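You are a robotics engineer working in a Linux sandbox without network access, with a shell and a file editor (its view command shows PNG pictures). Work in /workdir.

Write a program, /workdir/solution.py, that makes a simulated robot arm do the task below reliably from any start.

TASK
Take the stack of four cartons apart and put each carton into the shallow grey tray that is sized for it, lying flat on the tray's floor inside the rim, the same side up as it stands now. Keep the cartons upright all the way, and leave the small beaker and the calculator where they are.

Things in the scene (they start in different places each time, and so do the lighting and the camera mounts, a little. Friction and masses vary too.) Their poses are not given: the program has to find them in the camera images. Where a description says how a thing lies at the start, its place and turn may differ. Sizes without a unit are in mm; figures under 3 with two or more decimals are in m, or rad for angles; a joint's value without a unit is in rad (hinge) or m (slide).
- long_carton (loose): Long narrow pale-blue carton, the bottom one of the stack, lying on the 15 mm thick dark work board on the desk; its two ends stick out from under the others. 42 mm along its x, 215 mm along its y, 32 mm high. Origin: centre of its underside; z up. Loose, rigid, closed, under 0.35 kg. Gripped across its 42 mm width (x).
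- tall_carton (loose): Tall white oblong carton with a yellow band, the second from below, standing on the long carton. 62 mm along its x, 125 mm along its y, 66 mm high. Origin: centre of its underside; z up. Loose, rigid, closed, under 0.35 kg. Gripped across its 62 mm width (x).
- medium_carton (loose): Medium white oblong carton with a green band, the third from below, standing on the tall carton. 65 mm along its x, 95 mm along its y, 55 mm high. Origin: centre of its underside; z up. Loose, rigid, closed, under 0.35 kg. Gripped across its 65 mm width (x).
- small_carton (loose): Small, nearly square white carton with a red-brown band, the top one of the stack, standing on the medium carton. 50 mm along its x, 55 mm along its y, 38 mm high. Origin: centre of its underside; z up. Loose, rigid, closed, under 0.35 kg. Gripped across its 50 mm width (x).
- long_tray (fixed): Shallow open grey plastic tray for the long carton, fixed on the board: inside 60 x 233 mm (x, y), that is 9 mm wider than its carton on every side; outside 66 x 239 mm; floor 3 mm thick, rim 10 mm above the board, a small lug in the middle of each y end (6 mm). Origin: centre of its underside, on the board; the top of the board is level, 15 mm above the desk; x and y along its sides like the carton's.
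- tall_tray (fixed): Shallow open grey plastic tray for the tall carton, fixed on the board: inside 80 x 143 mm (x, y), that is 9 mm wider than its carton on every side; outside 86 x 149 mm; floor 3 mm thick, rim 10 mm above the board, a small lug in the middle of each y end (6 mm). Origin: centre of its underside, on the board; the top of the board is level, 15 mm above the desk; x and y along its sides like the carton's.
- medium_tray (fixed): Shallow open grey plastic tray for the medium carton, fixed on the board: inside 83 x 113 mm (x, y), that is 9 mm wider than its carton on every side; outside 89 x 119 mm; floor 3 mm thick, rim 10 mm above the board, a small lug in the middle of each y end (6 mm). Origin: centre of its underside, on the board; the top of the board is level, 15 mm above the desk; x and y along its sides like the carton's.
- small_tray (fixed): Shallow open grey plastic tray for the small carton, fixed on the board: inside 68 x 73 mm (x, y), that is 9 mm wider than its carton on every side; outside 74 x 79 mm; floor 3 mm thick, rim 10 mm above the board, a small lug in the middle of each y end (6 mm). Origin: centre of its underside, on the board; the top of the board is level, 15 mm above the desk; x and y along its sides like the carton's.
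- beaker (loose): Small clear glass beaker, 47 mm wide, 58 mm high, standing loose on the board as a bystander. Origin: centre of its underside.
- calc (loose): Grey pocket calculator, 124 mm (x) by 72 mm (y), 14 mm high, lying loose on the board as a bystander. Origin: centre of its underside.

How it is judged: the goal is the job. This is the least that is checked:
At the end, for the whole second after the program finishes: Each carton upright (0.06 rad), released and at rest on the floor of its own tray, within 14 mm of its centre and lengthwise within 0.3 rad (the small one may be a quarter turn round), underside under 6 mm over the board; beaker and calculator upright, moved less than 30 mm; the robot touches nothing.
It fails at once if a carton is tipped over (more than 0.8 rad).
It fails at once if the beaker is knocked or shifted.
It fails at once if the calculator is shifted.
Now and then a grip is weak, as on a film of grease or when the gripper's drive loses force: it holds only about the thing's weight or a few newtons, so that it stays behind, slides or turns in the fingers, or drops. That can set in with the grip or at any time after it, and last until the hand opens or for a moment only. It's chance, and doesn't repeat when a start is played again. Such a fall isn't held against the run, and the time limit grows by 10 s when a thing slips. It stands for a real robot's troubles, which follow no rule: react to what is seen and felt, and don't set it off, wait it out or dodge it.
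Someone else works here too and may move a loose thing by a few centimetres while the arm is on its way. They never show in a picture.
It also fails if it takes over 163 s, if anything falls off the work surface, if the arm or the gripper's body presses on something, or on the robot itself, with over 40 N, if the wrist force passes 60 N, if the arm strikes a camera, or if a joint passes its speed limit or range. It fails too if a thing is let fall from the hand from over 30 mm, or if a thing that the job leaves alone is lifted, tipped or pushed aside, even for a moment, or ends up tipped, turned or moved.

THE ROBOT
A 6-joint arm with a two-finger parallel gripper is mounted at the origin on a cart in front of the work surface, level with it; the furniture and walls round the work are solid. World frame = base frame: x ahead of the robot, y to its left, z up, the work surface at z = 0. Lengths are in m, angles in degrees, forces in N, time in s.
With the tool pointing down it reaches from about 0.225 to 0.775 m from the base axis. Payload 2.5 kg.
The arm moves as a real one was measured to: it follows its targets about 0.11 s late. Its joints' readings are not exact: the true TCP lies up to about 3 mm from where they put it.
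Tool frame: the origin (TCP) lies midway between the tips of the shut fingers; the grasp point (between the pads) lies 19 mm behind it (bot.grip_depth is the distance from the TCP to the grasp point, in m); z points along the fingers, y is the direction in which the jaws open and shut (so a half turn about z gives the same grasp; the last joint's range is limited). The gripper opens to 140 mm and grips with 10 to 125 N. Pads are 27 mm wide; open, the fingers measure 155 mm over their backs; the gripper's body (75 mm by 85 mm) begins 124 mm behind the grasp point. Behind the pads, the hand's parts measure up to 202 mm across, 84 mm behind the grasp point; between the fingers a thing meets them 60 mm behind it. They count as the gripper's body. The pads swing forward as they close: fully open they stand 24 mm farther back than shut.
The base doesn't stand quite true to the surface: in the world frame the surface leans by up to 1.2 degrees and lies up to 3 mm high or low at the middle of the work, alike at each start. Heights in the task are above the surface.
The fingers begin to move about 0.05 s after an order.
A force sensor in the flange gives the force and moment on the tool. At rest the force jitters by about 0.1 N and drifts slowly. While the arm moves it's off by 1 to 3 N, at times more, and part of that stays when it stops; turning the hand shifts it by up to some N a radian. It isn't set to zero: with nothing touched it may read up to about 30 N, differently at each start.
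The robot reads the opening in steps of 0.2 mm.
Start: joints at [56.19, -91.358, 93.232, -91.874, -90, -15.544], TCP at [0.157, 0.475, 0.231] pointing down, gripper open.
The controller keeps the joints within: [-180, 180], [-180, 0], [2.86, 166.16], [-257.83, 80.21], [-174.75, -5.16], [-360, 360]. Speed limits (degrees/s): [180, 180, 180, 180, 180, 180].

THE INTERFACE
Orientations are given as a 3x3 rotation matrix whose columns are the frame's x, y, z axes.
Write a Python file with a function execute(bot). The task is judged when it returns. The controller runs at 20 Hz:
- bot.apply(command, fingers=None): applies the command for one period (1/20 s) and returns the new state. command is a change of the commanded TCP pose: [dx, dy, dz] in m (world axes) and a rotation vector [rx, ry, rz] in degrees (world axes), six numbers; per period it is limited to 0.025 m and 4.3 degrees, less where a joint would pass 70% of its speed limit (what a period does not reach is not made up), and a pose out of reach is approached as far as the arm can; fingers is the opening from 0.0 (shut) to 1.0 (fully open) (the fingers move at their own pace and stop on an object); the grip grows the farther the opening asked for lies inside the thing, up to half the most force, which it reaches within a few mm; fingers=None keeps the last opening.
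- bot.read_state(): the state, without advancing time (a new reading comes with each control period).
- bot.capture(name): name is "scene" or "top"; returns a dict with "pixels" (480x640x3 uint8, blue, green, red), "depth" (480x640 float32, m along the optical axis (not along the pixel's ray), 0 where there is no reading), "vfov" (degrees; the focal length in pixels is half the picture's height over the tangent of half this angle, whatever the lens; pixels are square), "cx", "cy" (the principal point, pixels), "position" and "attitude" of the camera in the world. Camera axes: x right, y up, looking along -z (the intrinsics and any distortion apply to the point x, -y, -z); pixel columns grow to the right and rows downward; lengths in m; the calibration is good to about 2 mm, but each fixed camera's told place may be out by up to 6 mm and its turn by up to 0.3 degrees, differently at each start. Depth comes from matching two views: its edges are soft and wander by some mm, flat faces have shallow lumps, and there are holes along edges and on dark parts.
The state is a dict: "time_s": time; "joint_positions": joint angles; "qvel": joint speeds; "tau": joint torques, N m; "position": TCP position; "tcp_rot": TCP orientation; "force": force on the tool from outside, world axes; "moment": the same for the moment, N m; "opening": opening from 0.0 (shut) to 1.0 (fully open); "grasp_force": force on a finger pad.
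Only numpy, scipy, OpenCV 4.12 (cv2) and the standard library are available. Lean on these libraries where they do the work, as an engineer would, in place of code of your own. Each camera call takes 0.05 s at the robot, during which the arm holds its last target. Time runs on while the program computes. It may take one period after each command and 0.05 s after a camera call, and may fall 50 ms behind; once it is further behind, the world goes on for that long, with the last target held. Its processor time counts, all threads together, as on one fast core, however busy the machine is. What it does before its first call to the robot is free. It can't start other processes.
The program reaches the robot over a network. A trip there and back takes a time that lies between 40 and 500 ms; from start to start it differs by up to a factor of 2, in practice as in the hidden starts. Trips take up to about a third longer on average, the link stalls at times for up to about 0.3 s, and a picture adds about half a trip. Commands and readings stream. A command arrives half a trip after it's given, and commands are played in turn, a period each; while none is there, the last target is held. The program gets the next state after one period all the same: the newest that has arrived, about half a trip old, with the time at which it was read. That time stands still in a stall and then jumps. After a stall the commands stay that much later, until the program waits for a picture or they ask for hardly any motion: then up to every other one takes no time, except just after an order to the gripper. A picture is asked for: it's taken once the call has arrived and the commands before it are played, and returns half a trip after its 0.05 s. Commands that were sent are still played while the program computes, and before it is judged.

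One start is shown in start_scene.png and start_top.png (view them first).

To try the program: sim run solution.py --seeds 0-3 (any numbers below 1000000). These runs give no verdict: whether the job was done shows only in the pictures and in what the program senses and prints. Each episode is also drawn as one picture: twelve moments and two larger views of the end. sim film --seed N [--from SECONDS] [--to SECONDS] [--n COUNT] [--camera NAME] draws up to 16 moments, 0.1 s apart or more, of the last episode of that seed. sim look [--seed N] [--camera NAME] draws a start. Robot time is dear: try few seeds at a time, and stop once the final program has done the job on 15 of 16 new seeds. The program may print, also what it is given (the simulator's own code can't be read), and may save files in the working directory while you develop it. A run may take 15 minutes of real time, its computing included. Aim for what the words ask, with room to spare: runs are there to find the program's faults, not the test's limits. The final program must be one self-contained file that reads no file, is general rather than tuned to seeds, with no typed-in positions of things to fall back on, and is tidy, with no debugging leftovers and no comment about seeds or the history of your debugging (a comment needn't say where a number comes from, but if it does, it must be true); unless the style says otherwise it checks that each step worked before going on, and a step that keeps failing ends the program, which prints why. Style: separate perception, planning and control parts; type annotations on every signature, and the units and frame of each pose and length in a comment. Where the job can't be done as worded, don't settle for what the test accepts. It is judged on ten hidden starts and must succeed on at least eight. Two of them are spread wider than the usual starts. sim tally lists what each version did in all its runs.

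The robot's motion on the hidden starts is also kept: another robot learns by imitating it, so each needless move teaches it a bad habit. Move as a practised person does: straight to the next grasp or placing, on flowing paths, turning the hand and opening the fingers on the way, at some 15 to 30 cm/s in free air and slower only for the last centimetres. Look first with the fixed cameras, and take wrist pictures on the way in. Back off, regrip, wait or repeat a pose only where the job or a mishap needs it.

View /workdir/start_scene.png

View /workdir/start_top.png

```bash
cd /workdir; ls -la; sim --help; sim run --help; sim look --help; sim film --help; nproc; python3 -c "import numpy,scipy,cv2;print(numpy.__version__,scipy.__version__,cv2.__version__)"; python3 -c "import matplotlib"
```

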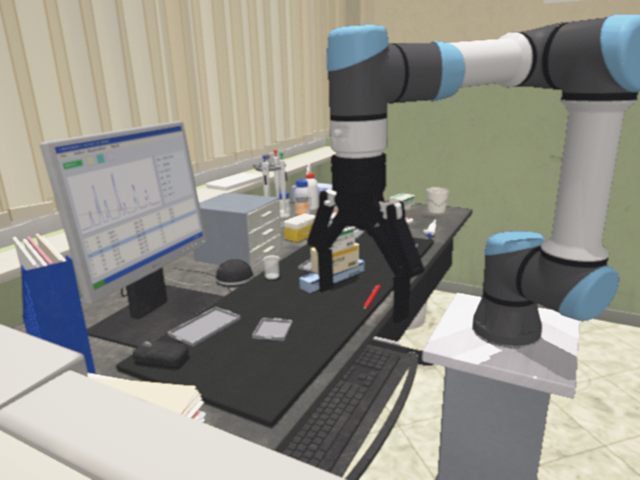

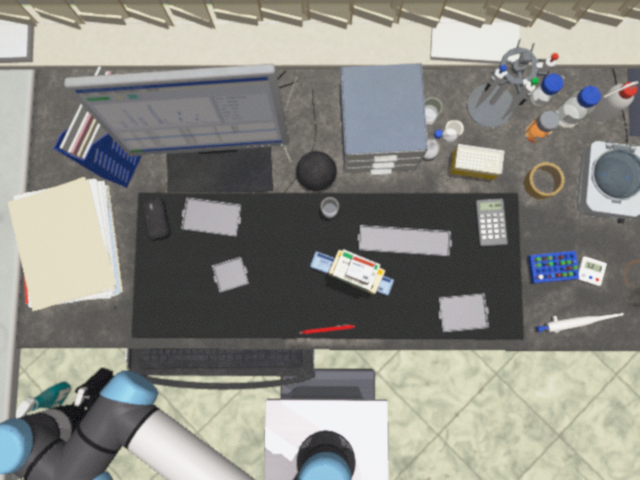

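```text
total 856
drwxr-xr-x  3 agent agent   4096 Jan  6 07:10 .
drwxr-xr-x 23 root  root    4096 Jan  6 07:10 ..
drwxr-xr-x  2 agent agent   4096 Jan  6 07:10 pics
-rw-r--r--  1 agent agent 400549 Jan  1  1970 start_scene.png
-rw-r--r--  1 agent agent 461737 Jan  1  1970 start_top.png
usage: sim [-h] {run,look,film,tally} ...

positional arguments:
  {run,look,film,tally}

options:
  -h, --help            show this help message and exit
usage: sim run [-h] [--seeds SEEDS] [--film] program

positional arguments:
  program

options:
  -h, --help     show this help message and exit
  --seeds SEEDS
  --film
usage: sim look [-h] [--seed SEED] [--camera CAMERA]

options:
  -h, --help       show this help message and exit
  --seed SEED
  --camera CAMERA
usage: sim film [-h] [--seed SEED] [--from START] [--to STOP] [--n N]
                [--camera CAMERA]

options:
  -h, --help       show this help message and exit
  --seed SEED
  --from START
  --to STOP
  --n N
  --camera CAMERA
4
2.3.5 1.16.1 4.12.0
Traceback (most recent call last):
  File "<string>", line 1, in <module>
    import matplotlib
ModuleNotFoundError: No module named 'matplotlib'
```

```bash
cd /workdir; mkdir -p data; cat > grab.py <<'E'
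import numpy as np, pickle, time, glob
def execute(bot):
    s=bot.read_state(); print(s, bot.grip_depth, [a for a in dir(bot) if not a.startswith('_')])
    d={'state':s}
    for i,n in enumerate(['top','scene','top','top']):
        d[n+str(i)]=bot.capture(n); print(n,bot.read_state()['time_s'])
    for n in ('top0','scene1'): print({k:v for k,v in d[n].items() if k not in('pixels','depth')})
    k=len(glob.glob('/workdir/data/g*.pkl'))
    pickle.dump(d,open('/workdir/data/g%02d.pkl'%k,'wb'))
E
sim run grab.py --seeds 0; ls data pics; sim look --seed 1 --camera top; sim look --seed 2
```

```text
seed 0: ran (2.63 s)
  peaks (forces smoothed over 0.04 s; joint_speed as a share of its limit): {'wrist_N': 0.02, 'joint_speed': 0.0}
  printed:
    {'time_s': 0.0, 'joint_positions': array([ 56.18928342, -91.35812043,  93.23237997, -91.87378245,
           -90.00021046, -15.5454909 ]), 'qvel': array([ 0.01600292, -0.01631464, -0.06451952,  0.00025435, -0.09264302,
           -0.00387943]), 'tau': array([ 5.18704064e-01, -2.30629265e+01, -2.36565240e+01, -2.65137030e+00,
            1.85128702e-02,  1.58779360e-02]), 'position': array([0.1567135 , 0.47481071, 0.23119296]), 'tcp_rot': array([[ 3.13416167e-01,  9.49615873e-01, -1.58145947e-06],
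           [ 9.49615873e-01, -3.13416167e-01, -8.96252949e-06],
           [-9.00661524e-06,  1.30722262e-06, -1.00000000e+00]]), 'force': array([  5.10052412,   9.27740401, -15.50610979]), 'moment': array([ 0.23124043, -0.29886248, -0.10209782]), 'grasp_force': 0.0, 'opening': 0.9995571428571428} 0.0188 ['PlanningError', 'apply', 'capture', 'grip_depth', 'read_state']
    top 0.25
    scene 0.5583
    top 0.9
    top 1.2333
    {'vfov': 47.77047157724512, 'cx': 322.88382812898215, 'cy': 251.90353225797327, 'position': array([0.34099472, 0.00502522, 1.43799549]), 'attitude': array([[ 0.0026596 ,  0.99074198, -0.13573227],
           [-0.9999929 ,  0.00227272, -0.00300519],
           [-0.00266889,  0.1357393 ,  0.99074099]])}
    {'vfov': 52.818898630095944, 'cx': 317.0684493615833, 'cy': 239.53848280168043, 'position': array([-0.11688291,  1.0742638 ,  0.58469641]), 'attitude': array([[-0.88285818,  0.12806548, -0.45184142],
           [-0.46781704, -0.32449188,  0.82210233],
           [-0.04133594,  0.93717888,  0.34639152]])}
1 run
data:
g00.pkl

pics:
picture: /workdir/pics/look_1.png
picture: /workdir/pics/look_2.png
```

```bash
cd /workdir; sed -i 's/print(s, bot.grip.*$/pass/; /for n in (.top0/d; s/; print(n,bot.read_state().*$//' grab.py; sim run grab.py --seeds 1-11 | grep -v peaks; cat > v.py <<'E'
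import pickle,cv2,numpy as np,glob
fs=sorted(glob.glob('data/g*.pkl'))
ims=[]
for f in fs:
    d=pickle.load(open(f,'rb')); ims.append(d['top0']['pixels'][150:380,90:570]); print(d['top0']['position'],d['top0']['vfov'],d['scene1']['position'])
cv2.imwrite('pics/all.png',np.vstack([np.hstack(ims[i:i+3]) for i in range(0,12,3)]))
d=pickle.load(open(fs[0],'rb'))
c=d['top0']
a=cv2.resize(c['pixels'][170:360,120:540],None,fx=3.5,fy=3.5,interpolation=cv2.INTER_CUBIC)
def cloud(c):
    f=240/np.tan(np.radians(c['vfov'])/2); v,u=np.mgrid[:480,:640]; z=c['depth']
    return np.stack([(u-c['cx'])/f*z,-(v-c['cy'])/f*z,-z],-1)@c['attitude'].T+c['position']
Z=cloud(c)[...,2]
b=cv2.applyColorMap(np.clip((Z+0.01)/0.06*255,0,255).astype('u1'),cv2.COLORMAP_JET); b[c['depth']==0]=0
b=cv2.resize(b[170:360,120:540],None,fx=3.5,fy=3.5,interpolation=cv2.INTER_NEAREST)
cv2.imwrite('pics/z.png',np.vstack([a,b]))
E
python3 v.py
```

View /workdir/pics/all.png

View /workdir/pics/z.png

```text
seed 1: ran (3.6 s)
seed 2: ran (2.66 s, 0.05 s of it while the program computed)
seed 3: ran (3.48 s)
seed 4: ran (3.53 s, 0.05 s of it while the program computed)
seed 5: ran (3.61 s)
seed 6: ran (2.83 s)
seed 7: ran (3.29 s)
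seed 8: ran (2.83 s)
seed 9: ran (3.24 s)
seed 10: ran (2.69 s)
seed 11: ran (3.64 s)
11 run
[0.34099472 0.00502522 1.43799549] 47.77047157724512 [-0.11688291  1.0742638   0.58469641]
[ 0.32662515 -0.01330148  1.46205235] 47.77047157724512 [-0.12169533  1.07392445  0.59320538]
[ 0.34084874 -0.0056446   1.43345937] 47.77047157724512 [-0.10076097  1.09263551  0.58772866]
[ 0.34196087 -0.0137048   1.45723109] 47.77047157724512 [-0.11221777  1.08558044  0.59768722]
[ 0.34309723 -0.00742228  1.43008716] 47.77047157724512 [-0.10592877  1.09633691  0.60931497]
[ 0.31700265 -0.00737492  1.45965028] 47.77047157724512 [-0.11000413  1.10191717  0.5862096 ]
[ 0.32476681 -0.02610282  1.46059623] 47.77047157724512 [-0.09959752  1.10201873  0.61047569]
[0.3422247  0.00329597 1.43024493] 47.77047157724512 [-0.13075895  1.0809467   0.58144108]
[ 3.16014664e-01 -8.84132197e-04  1.45151799e+00] 47.77047157724512 [-0.13210083  1.09363291  0.60468087]
[ 0.31465206 -0.01215205  1.45683342] 47.77047157724512 [-0.1203562   1.10643703  0.58535814]
[ 0.32954789 -0.01111587  1.46360938] 47.77047157724512 [-0.13002685  1.09542426  0.58344583]
[ 0.31841507 -0.00872075  1.43098883] 47.77047157724512 [-0.12993937  1.09790618  0.60550205]
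```

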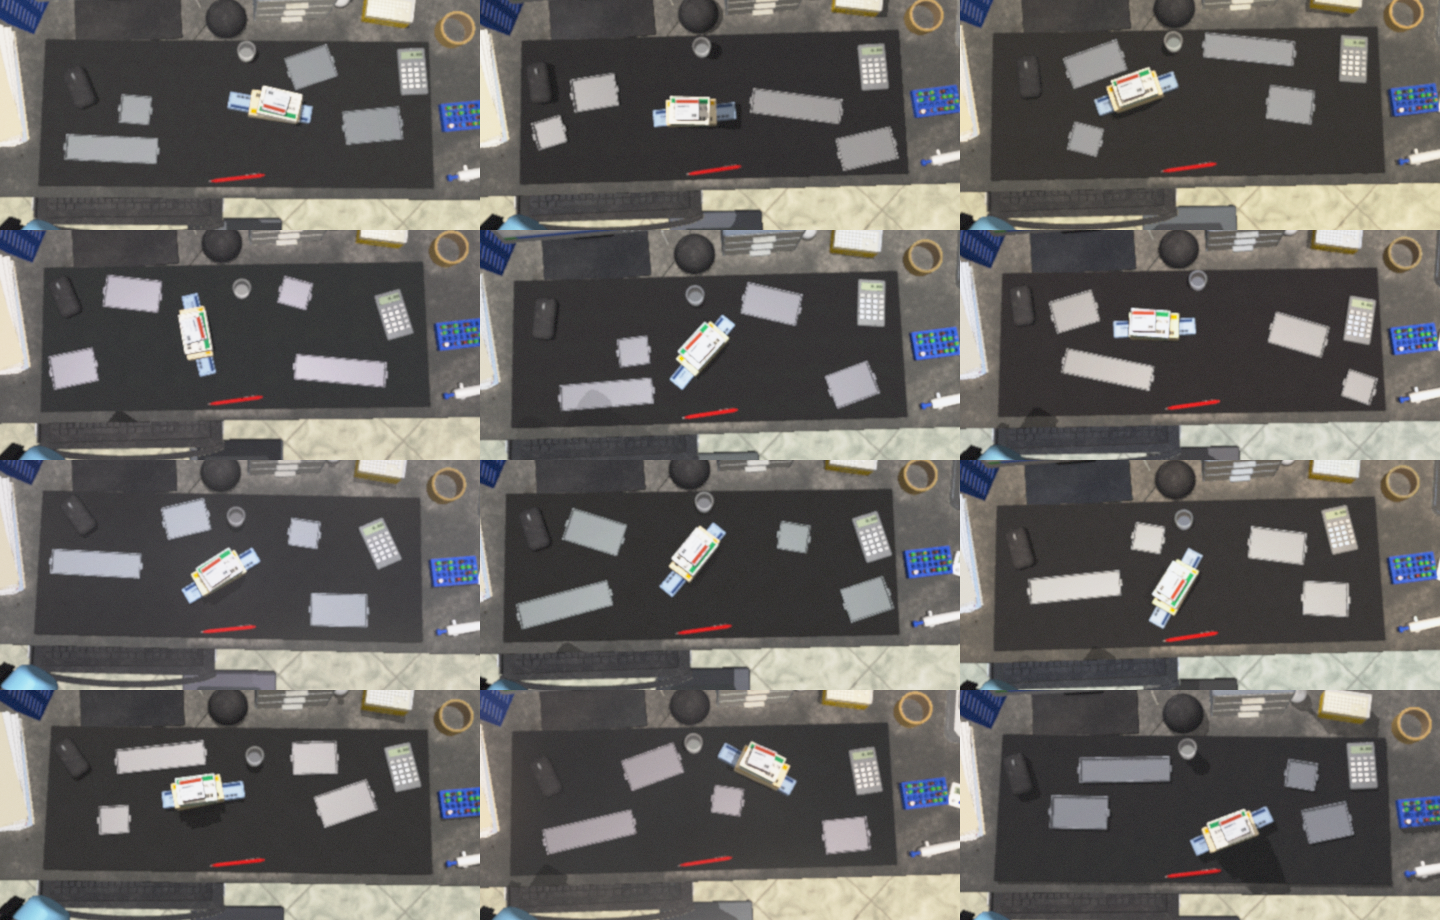

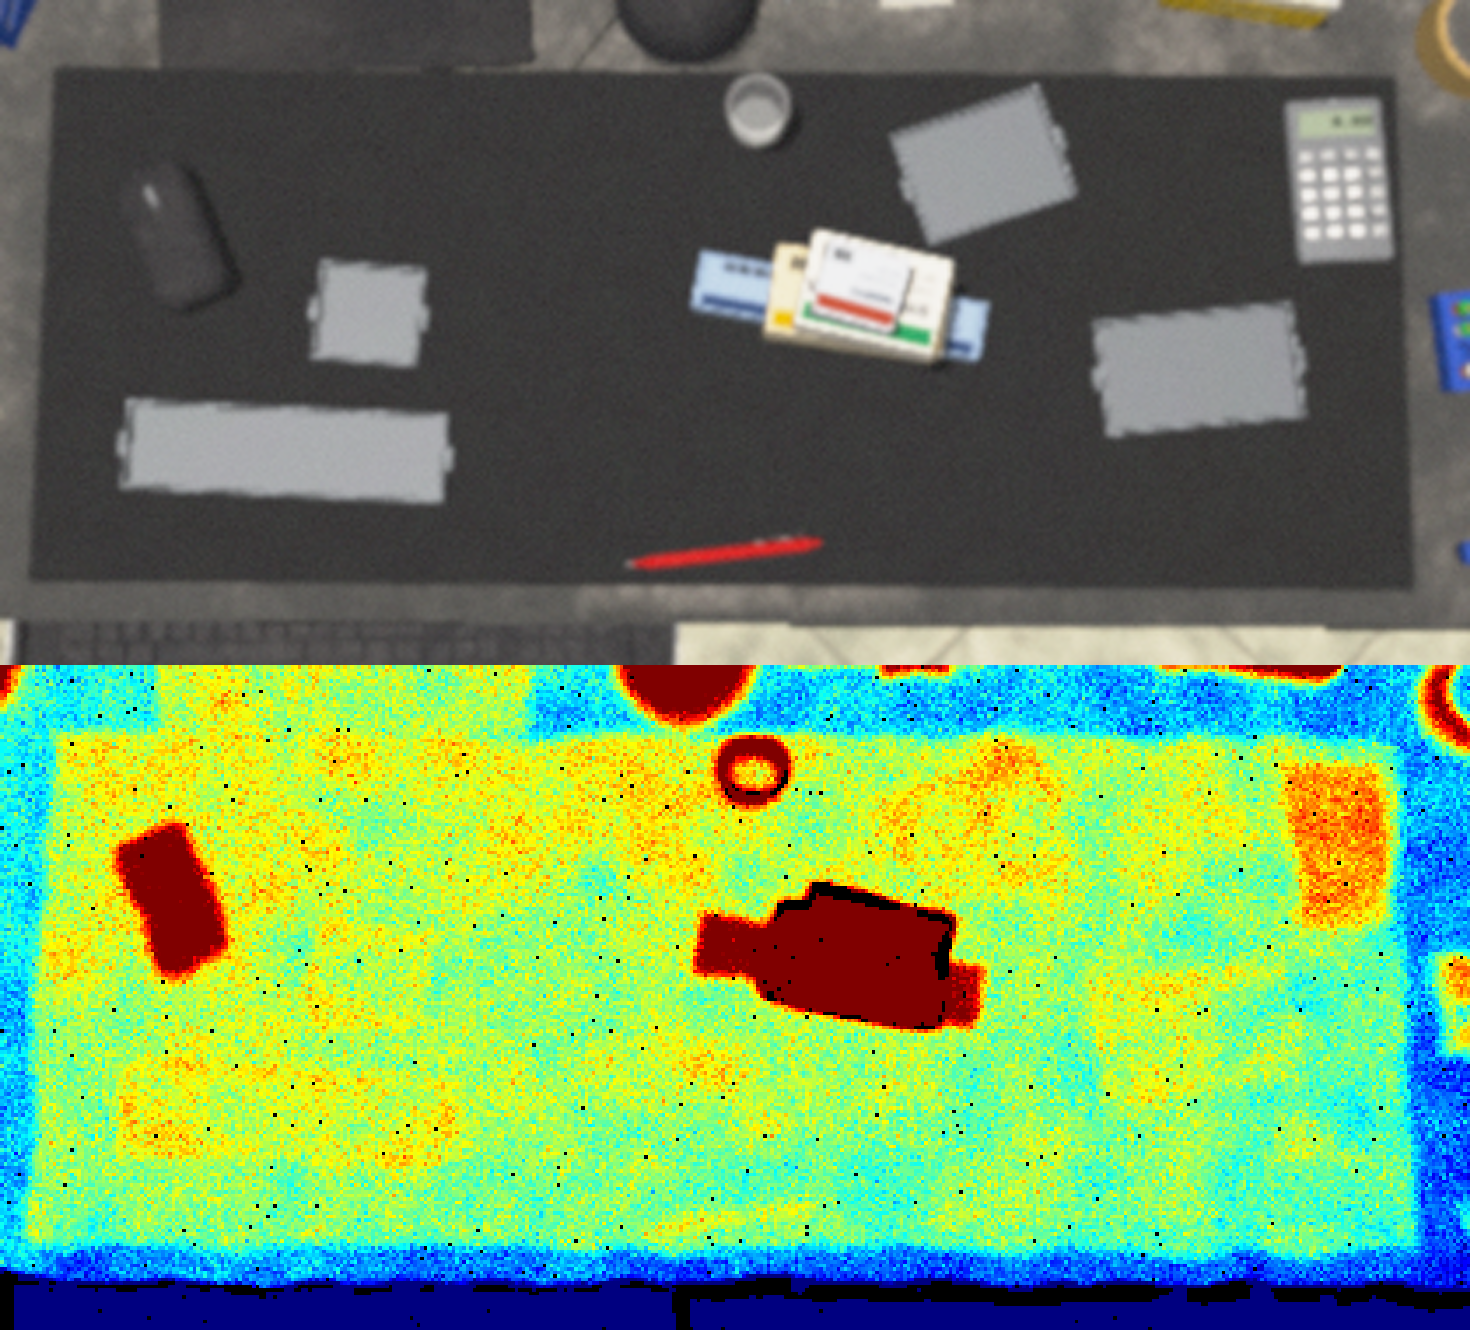

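```bash
cd /workdir; cat > u.py <<'E'
import pickle,cv2,numpy as np,glob
def foc(c): return 240/np.tan(np.radians(c['vfov'])/2)
def cloud(c):
    f=foc(c); v,u=np.mgrid[:480,:640]; z=c['depth']
    return np.stack([(u-c['cx'])/f*z,-(v-c['cy'])/f*z,-z],-1)@c['attitude'].T+c['position']
def proj(c,P):
    q=(np.asarray(P)-c['position'])@c['attitude']; f=foc(c)
    return np.stack([c['cx']+f*q[...,0]/-q[...,2],c['cy']-f*q[...,1]/-q[...,2]],-1)
def ortho(c,z,x0,x1,y0,y1,r=0.001):
    X,Y=np.meshgrid(np.arange(x1,x0,-r),np.arange(y1,y0,-r),indexing='ij')
    uv=proj(c,np.stack([X,Y,X*0+z],-1)).astype('f4')
    return cv2.remap(c['pixels'],uv[...,0],uv[...,1],cv2.INTER_CUBIC)
def plane(c):
    P=cloud(c); m=(P[...,0]>.36)&(P[...,0]<.66)&(abs(P[...,1])<.45)&(abs(P[...,2]-.015)<.025)&(c['pixels'].max(-1)<90)
    Q=P[m]; A=np.c_[Q[:,0]-.5,Q[:,1],np.ones(len(Q))]; k=np.ones(len(Q),bool)
    for i in range(4):
        p=np.linalg.lstsq(A[k],Q[k,2],rcond=None)[0]; r=Q[:,2]-A@p; k=abs(r)<2.5*r[k].std()
    return p,r[k].std()
G=[pickle.load(open(f,'rb')) for f in sorted(glob.glob('data/g*.pkl'))]
E
cat > v.py <<'E'
from u import *
for d in G:
    a,s=plane(d['top0']);b,t=plane(d['scene1']);a2,_=plane(d['top2'])
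    g=lambda a:np.round([np.degrees(a[0]),np.degrees(a[1]),a[2]*1000],2)
    print(g(a),g(a2),round(s*1e3,1),g(b),round(t*1e3,1),d['top0']['cx'],d['top0']['cy'])
ims=[cv2.resize(d['top0']['pixels'][330:480,0:420],None,fx=1.2,fy=1.2) for d in G]
cv2.imwrite('pics/all.png',np.vstack([np.hstack(ims[i:i+3]) for i in range(0,12,3)]))
c=G[3]['scene1']; Z=cloud(c)[...,2]
b=cv2.applyColorMap(np.clip((Z+0.01)/0.25*255,0,255).astype('u1'),cv2.COLORMAP_JET); b[c['depth']==0]=0
cv2.imwrite('pics/z.png',cv2.resize(np.vstack([c['pixels'][180:400,130:500],b[180:400,130:500]]),None,fx=3,fy=3))
E
python3 v.py
```

View /workdir/pics/all.png

View /workdir/pics/z.png

```text
[ 0.86  0.23 22.61] [ 0.86  0.33 22.68] 3.5 [ 0.85  0.56 11.7 ] 1.9 322.88382812898215 251.90353225797327
[ 1.27  0.38 19.81] [ 1.24  0.4  19.64] 3.6 [1.01 0.66 7.76] 1.9 322.88382812898215 251.90353225797327
[ 1.27  0.47 19.4 ] [ 1.2  0.5 19.3] 3.4 [1.25 0.43 8.6 ] 2.3 322.88382812898215 251.90353225797327
[ 0.82  0.04 12.86] [ 1.08  0.04 12.76] 3.4 [ 0.62  0.12 20.35] 1.7 322.88382812898215 251.90353225797327
[0.73 0.3  9.4 ] [0.69 0.3  9.29] 3.5 [ 1.24  0.27 19.1 ] 2.1 322.88382812898215 251.90353225797327
[ 0.91  0.28 10.72] [ 0.91  0.28 10.69] 3.6 [ 1.15  0.18 18.6 ] 2.0 322.88382812898215 251.90353225797327
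[ 1.3   0.18 18.07] [ 1.11  0.14 18.  ] 3.6 [ 1.24  0.28 16.77] 2.1 322.88382812898215 251.90353225797327
[ 1.43  0.31 15.77] [ 1.33  0.35 15.51] 3.4 [ 1.01  0.33 12.21] 2.1 322.88382812898215 251.90353225797327
[ 0.95  0.33 16.63] [ 0.93  0.34 16.69] 3.5 [1.720e+00 1.000e-02 2.068e+01] 2.0 322.88382812898215 251.90353225797327
[ 1.16  0.24 13.39] [ 1.43  0.24 13.48] 3.6 [ 1.42  0.48 13.9 ] 1.9 322.88382812898215 251.90353225797327
[ 1.02  0.58 16.  ] [ 1.08  0.6  16.39] 3.6 [ 1.17  0.37 19.84] 2.1 322.88382812898215 251.90353225797327
[ 0.89  0.25 17.28] [ 1.08  0.23 17.22] 3.4 [ 0.99  0.2  16.7 ] 2.2 322.88382812898215 251.90353225797327
```

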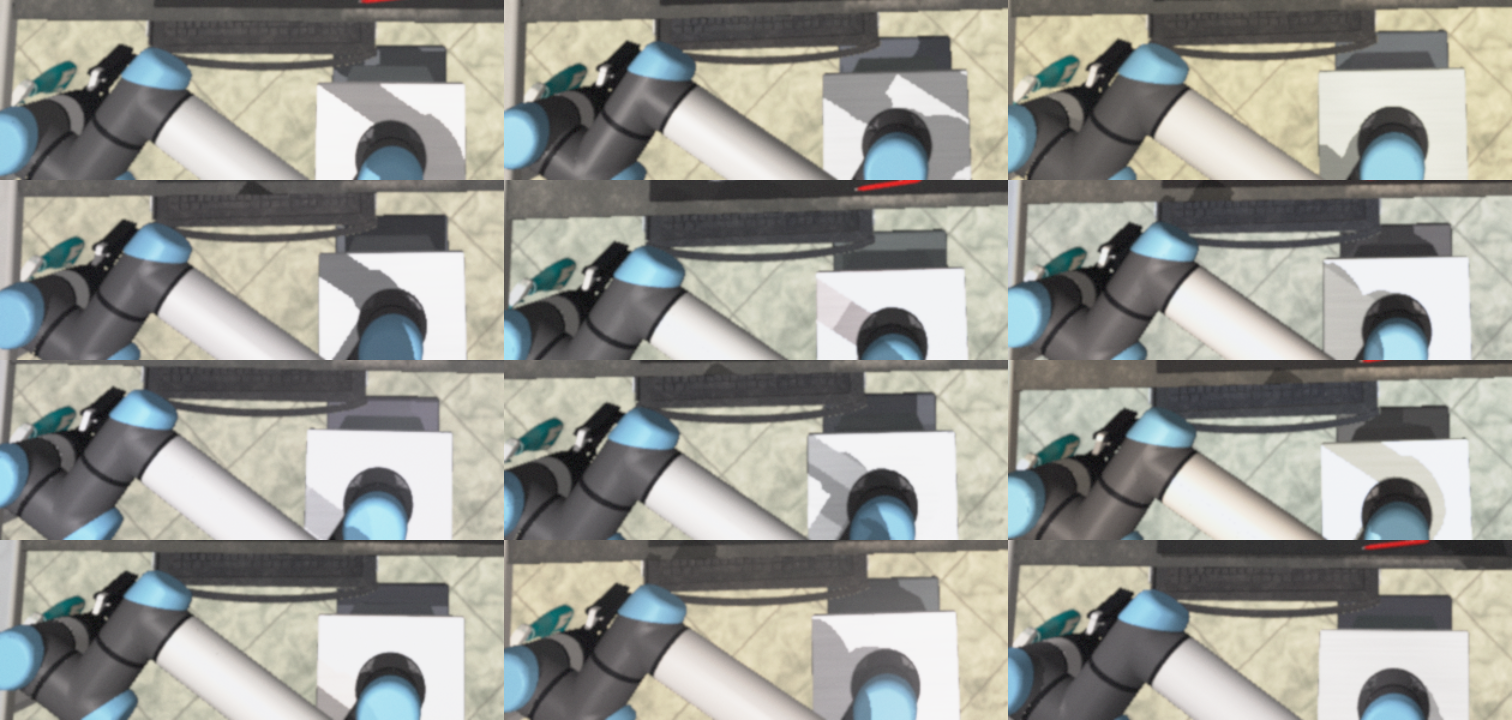

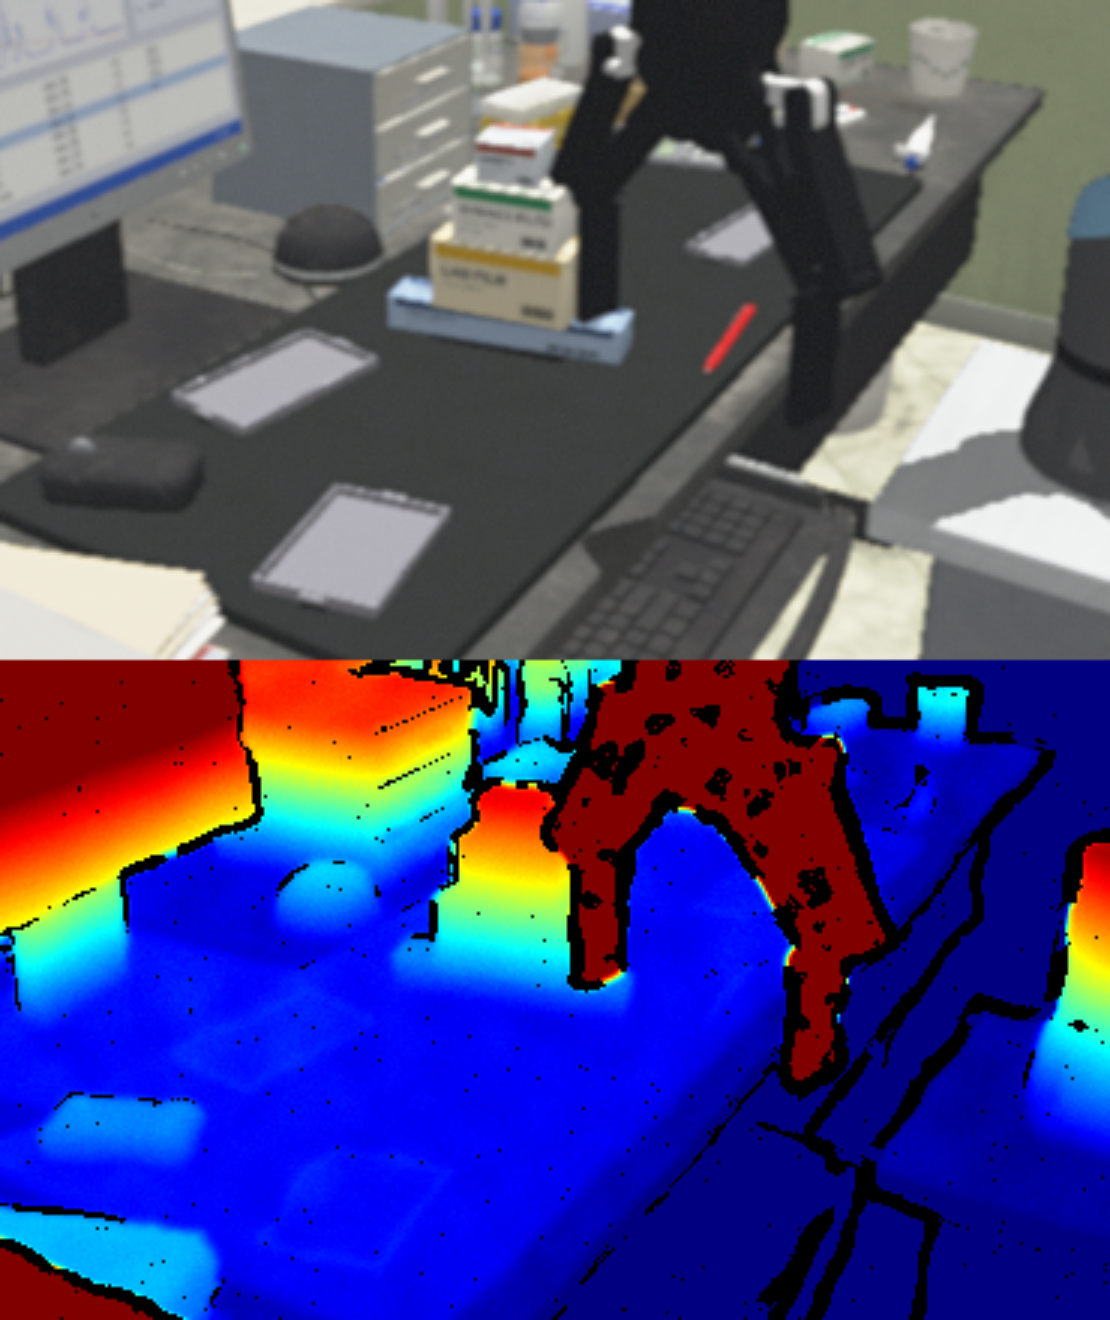

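```bash
cd /workdir; cat > v.py <<'E'
from u import *
ims=[];ims2=[]
for d in G:
    c=d['top0'];P=cloud(c)
    m=(abs(P[...,0]-.07)<.06)&(abs(P[...,1])<.13)&(np.hypot(P[...,0],P[...,1])>.11)&(abs(P[...,2])<.03)
    z=np.median(P[m][:,2]); a,s=plane(c)
    c2=d['scene1'];P=cloud(c2);m2=(abs(P[...,0])<.13)&(abs(P[...,1])<.13)&(np.hypot(P[...,0],P[...,1])>.11)&(abs(P[...,2])<.03)
    z2=np.median(P[m2][:,2]);b,_=plane(c2)
    print(m.sum(),np.round([z*1e3,a[2]*1e3,(a[2]-z)*1e3,z2*1e3,b[2]*1e3,(b[2]-z2)*1e3],1))
    o=ortho(c,z,-.04,.2,-.2,.2); cv2.circle(o,(200,200),95,(0,0,255),1); cv2.rectangle(o,(40,40),(360,360),(0,0,255),1); ims.append(o)
    o=ortho(c,a[2],.28,.76,-.6,.6); cv2.rectangle(o,(100,50),(1100,430),(0,0,255),1);ims2.append(cv2.resize(o,None,fx=.6,fy=.6,interpolation=cv2.INTER_AREA))
cv2.imwrite('pics/all.png',np.vstack([np.hstack(ims[i:i+4]) for i in range(0,12,4)]))
cv2.imwrite('pics/z.png',np.vstack([np.hstack(ims2[i:i+2]) for i in range(0,8,2)]))
E
python3 v.py
```

View /workdir/pics/all.png

View /workdir/pics/z.png

```text
2237 [  0.7  22.6  21.9 -10.6  11.7  22.3]
2149 [ -3.8  19.8  23.6 -15.3   7.8  23. ]
2198 [ -2.   19.4  21.4 -15.9   8.6  24.5]
2117 [-9.7 12.9 22.6 -4.  20.4 24.4]
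2220 [-12.1   9.4  21.5  -3.7  19.1  22.8]
2131 [-12.   10.7  22.7  -5.2  18.6  23.8]
2139 [-4.3 18.1 22.4 -8.  16.8 24.8]
2223 [ -9.   15.8  24.8 -10.8  12.2  23. ]
2189 [-4.7 16.6 21.4 -6.8 20.7 27.5]
2170 [ -8.8  13.4  22.2 -11.4  13.9  25.3]
2135 [-5.8 16.  21.8 -5.2 19.8 25. ]
2278 [-3.6 17.3 20.9 -6.3 16.7 23. ]
```

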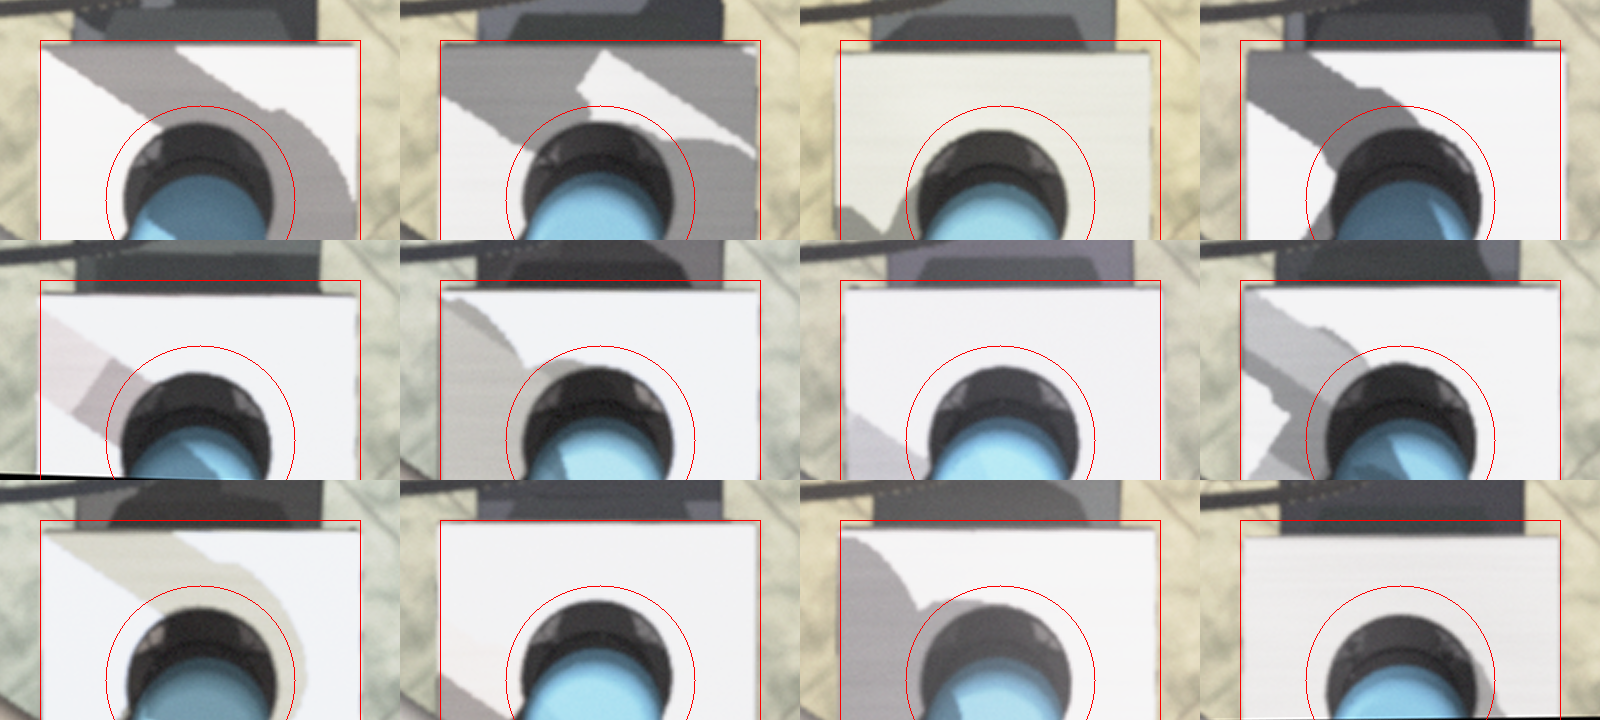

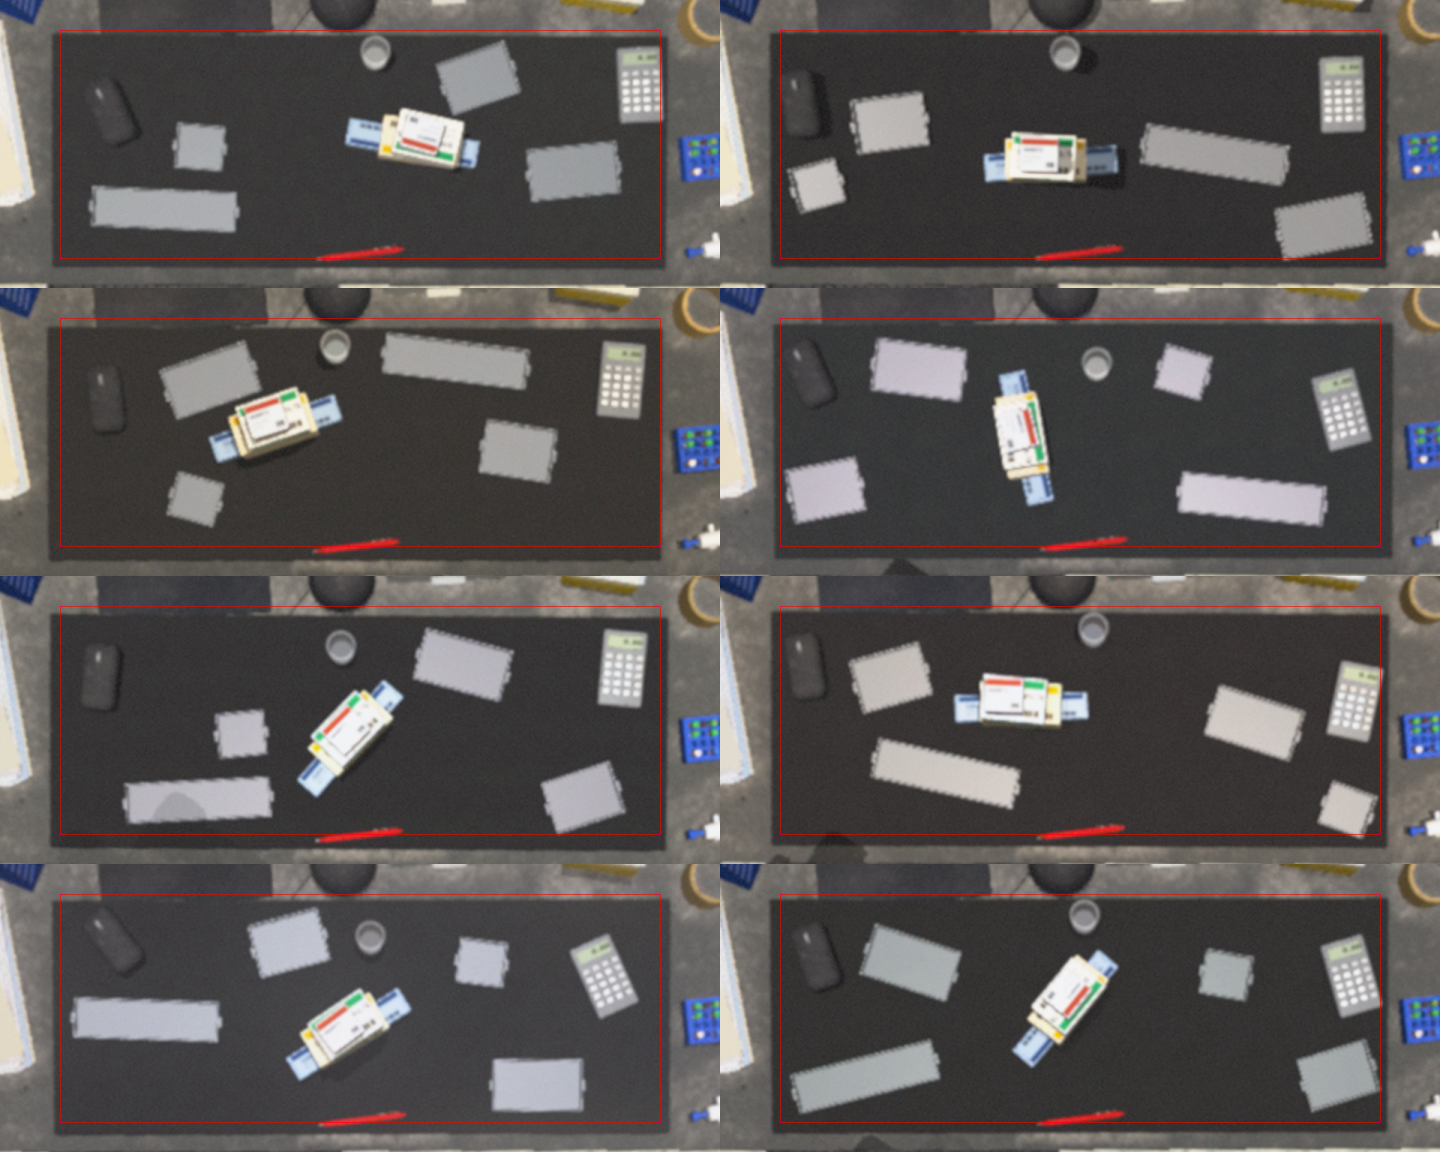

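```bash
cd /workdir; cat > v.py <<'E'
from u import *
rows=[]
for d in G[:6]:
    c=d['top0'];P=cloud(c);a,s=plane(c)
    H=P[...,2]-(a[0]*(P[...,0]-.5)+a[1]*P[...,1]+a[2])
    m=(abs(H-.191)<.012)&(abs(P[...,0]-.52)<.18)&(abs(P[...,1])<.3)&(c['depth']>0)
    v,u=np.median(np.argwhere(m),0).astype(int)
    sl=np.s_[v-28:v+28,u-30:u+30]; k=8
    col=cv2.resize(c['pixels'][sl],None,fx=k,fy=k,interpolation=cv2.INTER_CUBIC)
    b=cv2.applyColorMap(np.clip((H+0.01)/0.22*255,0,255).astype('u1'),cv2.COLORMAP_JET); b[c['depth']==0]=0
    b=cv2.resize(b[sl],None,fx=k,fy=k,interpolation=cv2.INTER_NEAREST)
    for t,cc in((.172,(0,0,255)),(.125,(0,160,0)),(.016,(255,0,0))):
        mm=cv2.resize(((H>t)&(c['depth']>0))[sl].astype('u1'),None,fx=k,fy=k,interpolation=cv2.INTER_NEAREST)
        cv2.drawContours(col,cv2.findContours(mm,cv2.RETR_EXTERNAL,cv2.CHAIN_APPROX_NONE)[0],-1,cc,1)
    rows.append(np.hstack([col,b]))
cv2.imwrite('pics/z.png',np.vstack([np.hstack(rows[i:i+2]) for i in (0,2,4)]))
E
python3 v.py
```

View /workdir/pics/z.png

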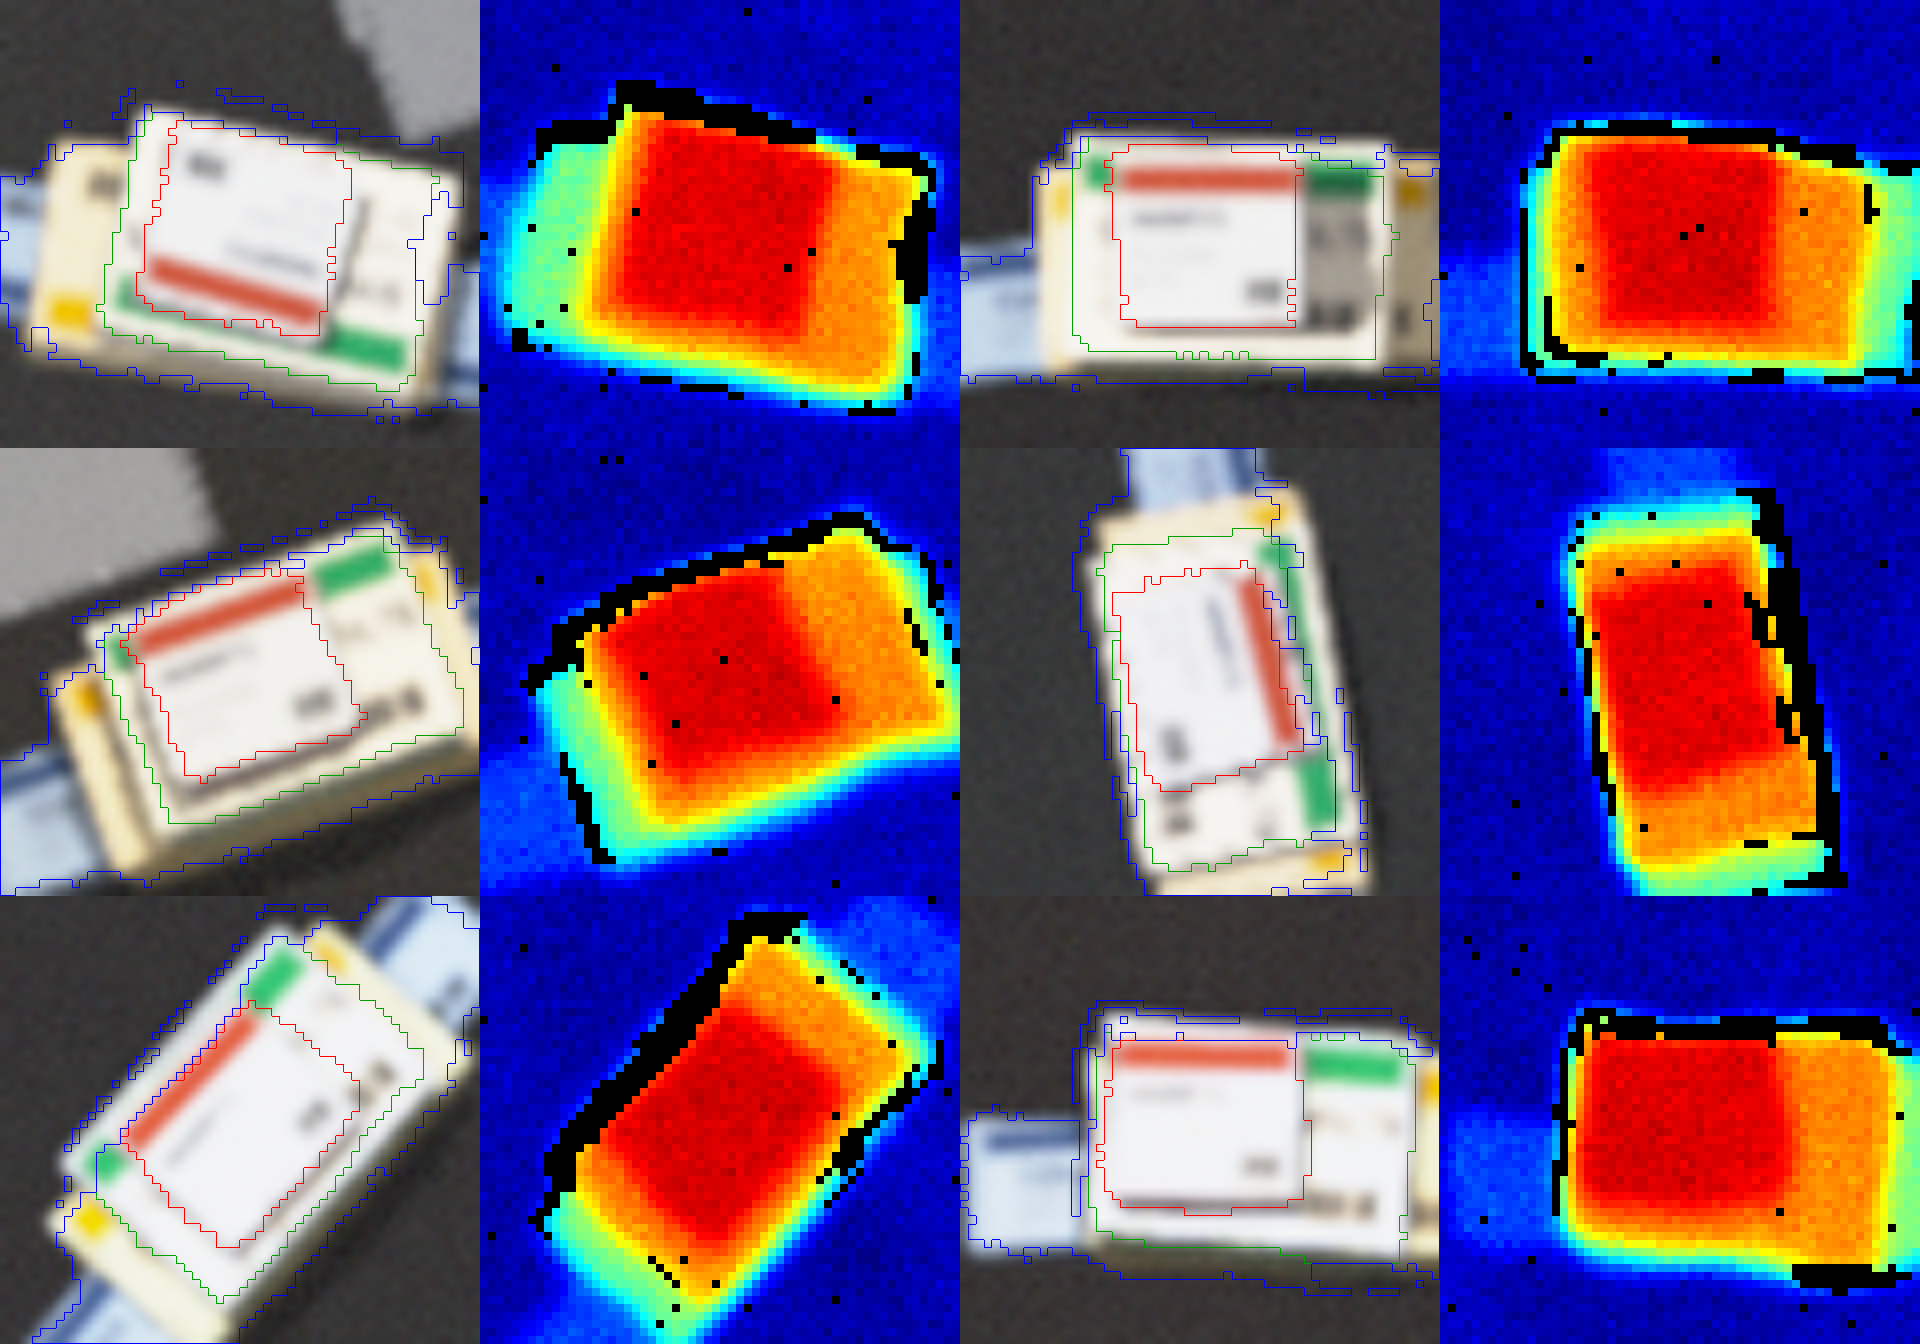

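```bash
cd /workdir; cat > p1.py <<'E'
from u import *
from scipy import ndimage as ni, optimize as op
def samp(img,uv): return ni.map_coordinates(img,[uv[...,1],uv[...,0]],order=1,mode='nearest')
def edges(c,L,P,N,rng=.012):
    s=np.arange(-rng,rng,.0005); uv=proj(c,P[:,None]+N[:,None]*s[None,:,None]); I=samp(L,uv)
    g=ni.gaussian_filter1d(I,3,axis=1,order=1); return s[g.argmax(1)],g.max(1)
for d in G:
  out=[]
  for key in('top0','top2'):
    c=dict(d[key]);a,s=plane(c); dz=.015-a[2]; c['position']=c['position']+[0,0,dz]
    L=c['pixels'].astype('f4').mean(-1)
    t=np.radians(np.arange(-95,96,3)); N=np.c_[np.cos(t),np.sin(t),0*t]
    o,g=edges(c,L,N*.075,N,.02)
    A=np.c_[N[:,:2],np.ones(len(t))]
    r=op.least_squares(lambda p:A@p-o,np.zeros(3),loss='cauchy',f_scale=.0007).x
    y=np.arange(-.14,.14,.004); o2,g=edges(c,L,np.c_[y*0+.155,y,y*0-.005],np.tile([-1.,0,0],(len(y),1)),.02)
    pl=op.least_squares(lambda p:p[0]+p[1]*y+o2,np.zeros(2),loss='cauchy',f_scale=.0007).x
    y=np.arange(-.45,.45,.004);y=y[abs(y)>.1]; o2,g=edges(c,L,np.c_[y*0+.32,y,.015-.18*.019+y*.005],np.tile([-1.,0,0],(len(y),1)),.02)
    bd=op.least_squares(lambda p:p[0]+p[1]*y+o2,np.zeros(2),loss='cauchy',f_scale=.0007).x
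    x=np.arange(.35,.5,.004); e=[np.median(edges(c,L,np.c_[x,x*0+.51*sg,x*0+.013+.0025*sg],np.tile([0,sg,0.],(len(x),1)),.02)[0]) for sg in(1,-1)]
    print(np.round(r*1e3,1),'plate',round((pl[0]-r[0])*1e3,1),round(np.degrees(pl[1]),2),'board',round((bd[0]-r[0])*1e3,1),round(np.degrees(bd[1]),2),'y',round(((e[0]-e[1])/2-r[1])*1e3,1),round(((e[0]-e[1])/2-r[1]+.43*bd[1])*1e3,1),'w',round((e[0]+e[1])*1e3,1))
c=G[0]['top0'];P=cloud(c)
Z=P[...,2]; b=np.zeros((500,750))
k=c['depth']>0; i=((1.1-P[...,0][k])*500).astype(int);j=((.75-P[...,1][k])*500).astype(int);m=(i>=0)&(i<500)&(j>=0)&(j<750)
np.maximum.at(b,(i[m],j[m]),Z[k][m]); b=cv2.dilate(b,np.ones((2,2)))
b=cv2.applyColorMap(np.clip(b/.5*255,0,255).astype('u1'),cv2.COLORMAP_JET)
for x in(.7,.75,.8): cv2.line(b,(0,int((1.1-x)*500)),(750,int((1.1-x)*500)),(255,255,255))
cv2.imwrite('pics/z.png',cv2.resize(b,None,fx=1.6,fy=1.6))
E
python3 p1.py
```

View /workdir/pics/z.png

```text
[ 4.7  2.2 -0.7] plate -4.2 0.83 board -11.2 0.21 y -1.5 0.1 w 4.5
[ 4.7  2.2 -0.7] plate -4.1 0.86 board -11.1 0.21 y -1.7 -0.1 w 5.0
[ 5.7  2.2 -0.5] plate -6.1 0.0 board -10.9 0.06 y -0.8 -0.4 w 8.8
[ 5.7  2.3 -0.5] plate -6.0 0.01 board -10.9 0.06 y -0.8 -0.3 w 9.0
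[-3.1  8.2 -0.1] plate -4.6 0.17 board -11.6 -0.01 y 0.1 0.0 w 3.5
[-3.2  8.2 -0.1] plate -4.6 0.17 board -11.5 -0.02 y 0.3 0.2 w 4.0
[-0.4 -6.4 -0.3] plate -5.1 -0.21 board -10.0 -0.07 y 0.4 -0.1 w 12.0
[-0.4 -6.3 -0.3] plate -5.2 -0.25 board -10.1 -0.07 y 0.3 -0.2 w 12.0
[-5.5  4.3 -0.5] plate -4.2 0.19 board -9.8 0.25 y -2.1 -0.2 w 8.8
[-5.6  4.3 -0.5] plate -4.2 0.15 board -9.7 0.26 y -2.3 -0.3 w 9.0
[-0.1  2.1 -0.4] plate -4.8 0.15 board -10.4 0.19 y -1.8 -0.4 w 8.5
[-0.   2.  -0.5] plate -4.9 0.14 board -10.5 0.19 y -1.7 -0.4 w 8.5
[ 0.5 -3.7 -0.3] plate -4.0 -0.25 board -11.0 -0.15 y 0.5 -0.7 w 8.5
[ 0.6 -3.6 -0.4] plate -4.0 -0.23 board -11.0 -0.14 y 0.4 -0.7 w 8.5
[ 3.8 -0.7 -0.5] plate -5.4 -0.2 board -11.4 -0.17 y 1.5 0.2 w 8.5
[ 3.8 -0.8 -0.5] plate -5.6 -0.2 board -11.6 -0.17 y 1.3 0.0 w 8.0
[-0.5 -1.2 -0.6] plate -5.1 -0.37 board -10.6 0.1 y -0.3 0.5 w 9.0
[-0.6 -1.3 -0.5] plate -5.0 -0.35 board -10.4 0.09 y -0.4 0.3 w 8.8
[ 6.4  3.9 -0.2] plate -3.8 0.18 board -11.3 0.14 y -1.4 -0.3 w 10.0
[ 6.4  3.8 -0.3] plate -3.9 0.21 board -11.3 0.14 y -1.3 -0.3 w 10.0
[ 1.4  4.2 -0.5] plate -5.5 0.08 board -11.2 0.09 y -0.1 0.6 w 7.3
[ 1.5  4.2 -0.5] plate -5.5 0.07 board -11.2 0.09 y -0.1 0.6 w 7.3
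[-7.5 -1.4 -0.6] plate -3.5 0.29 board -10.0 -0.02 y -1.1 -1.2 w 9.0
[-7.4 -1.5 -0.7] plate -3.6 0.27 board -10.0 -0.03 y -1.0 -1.3 w 9.0
```

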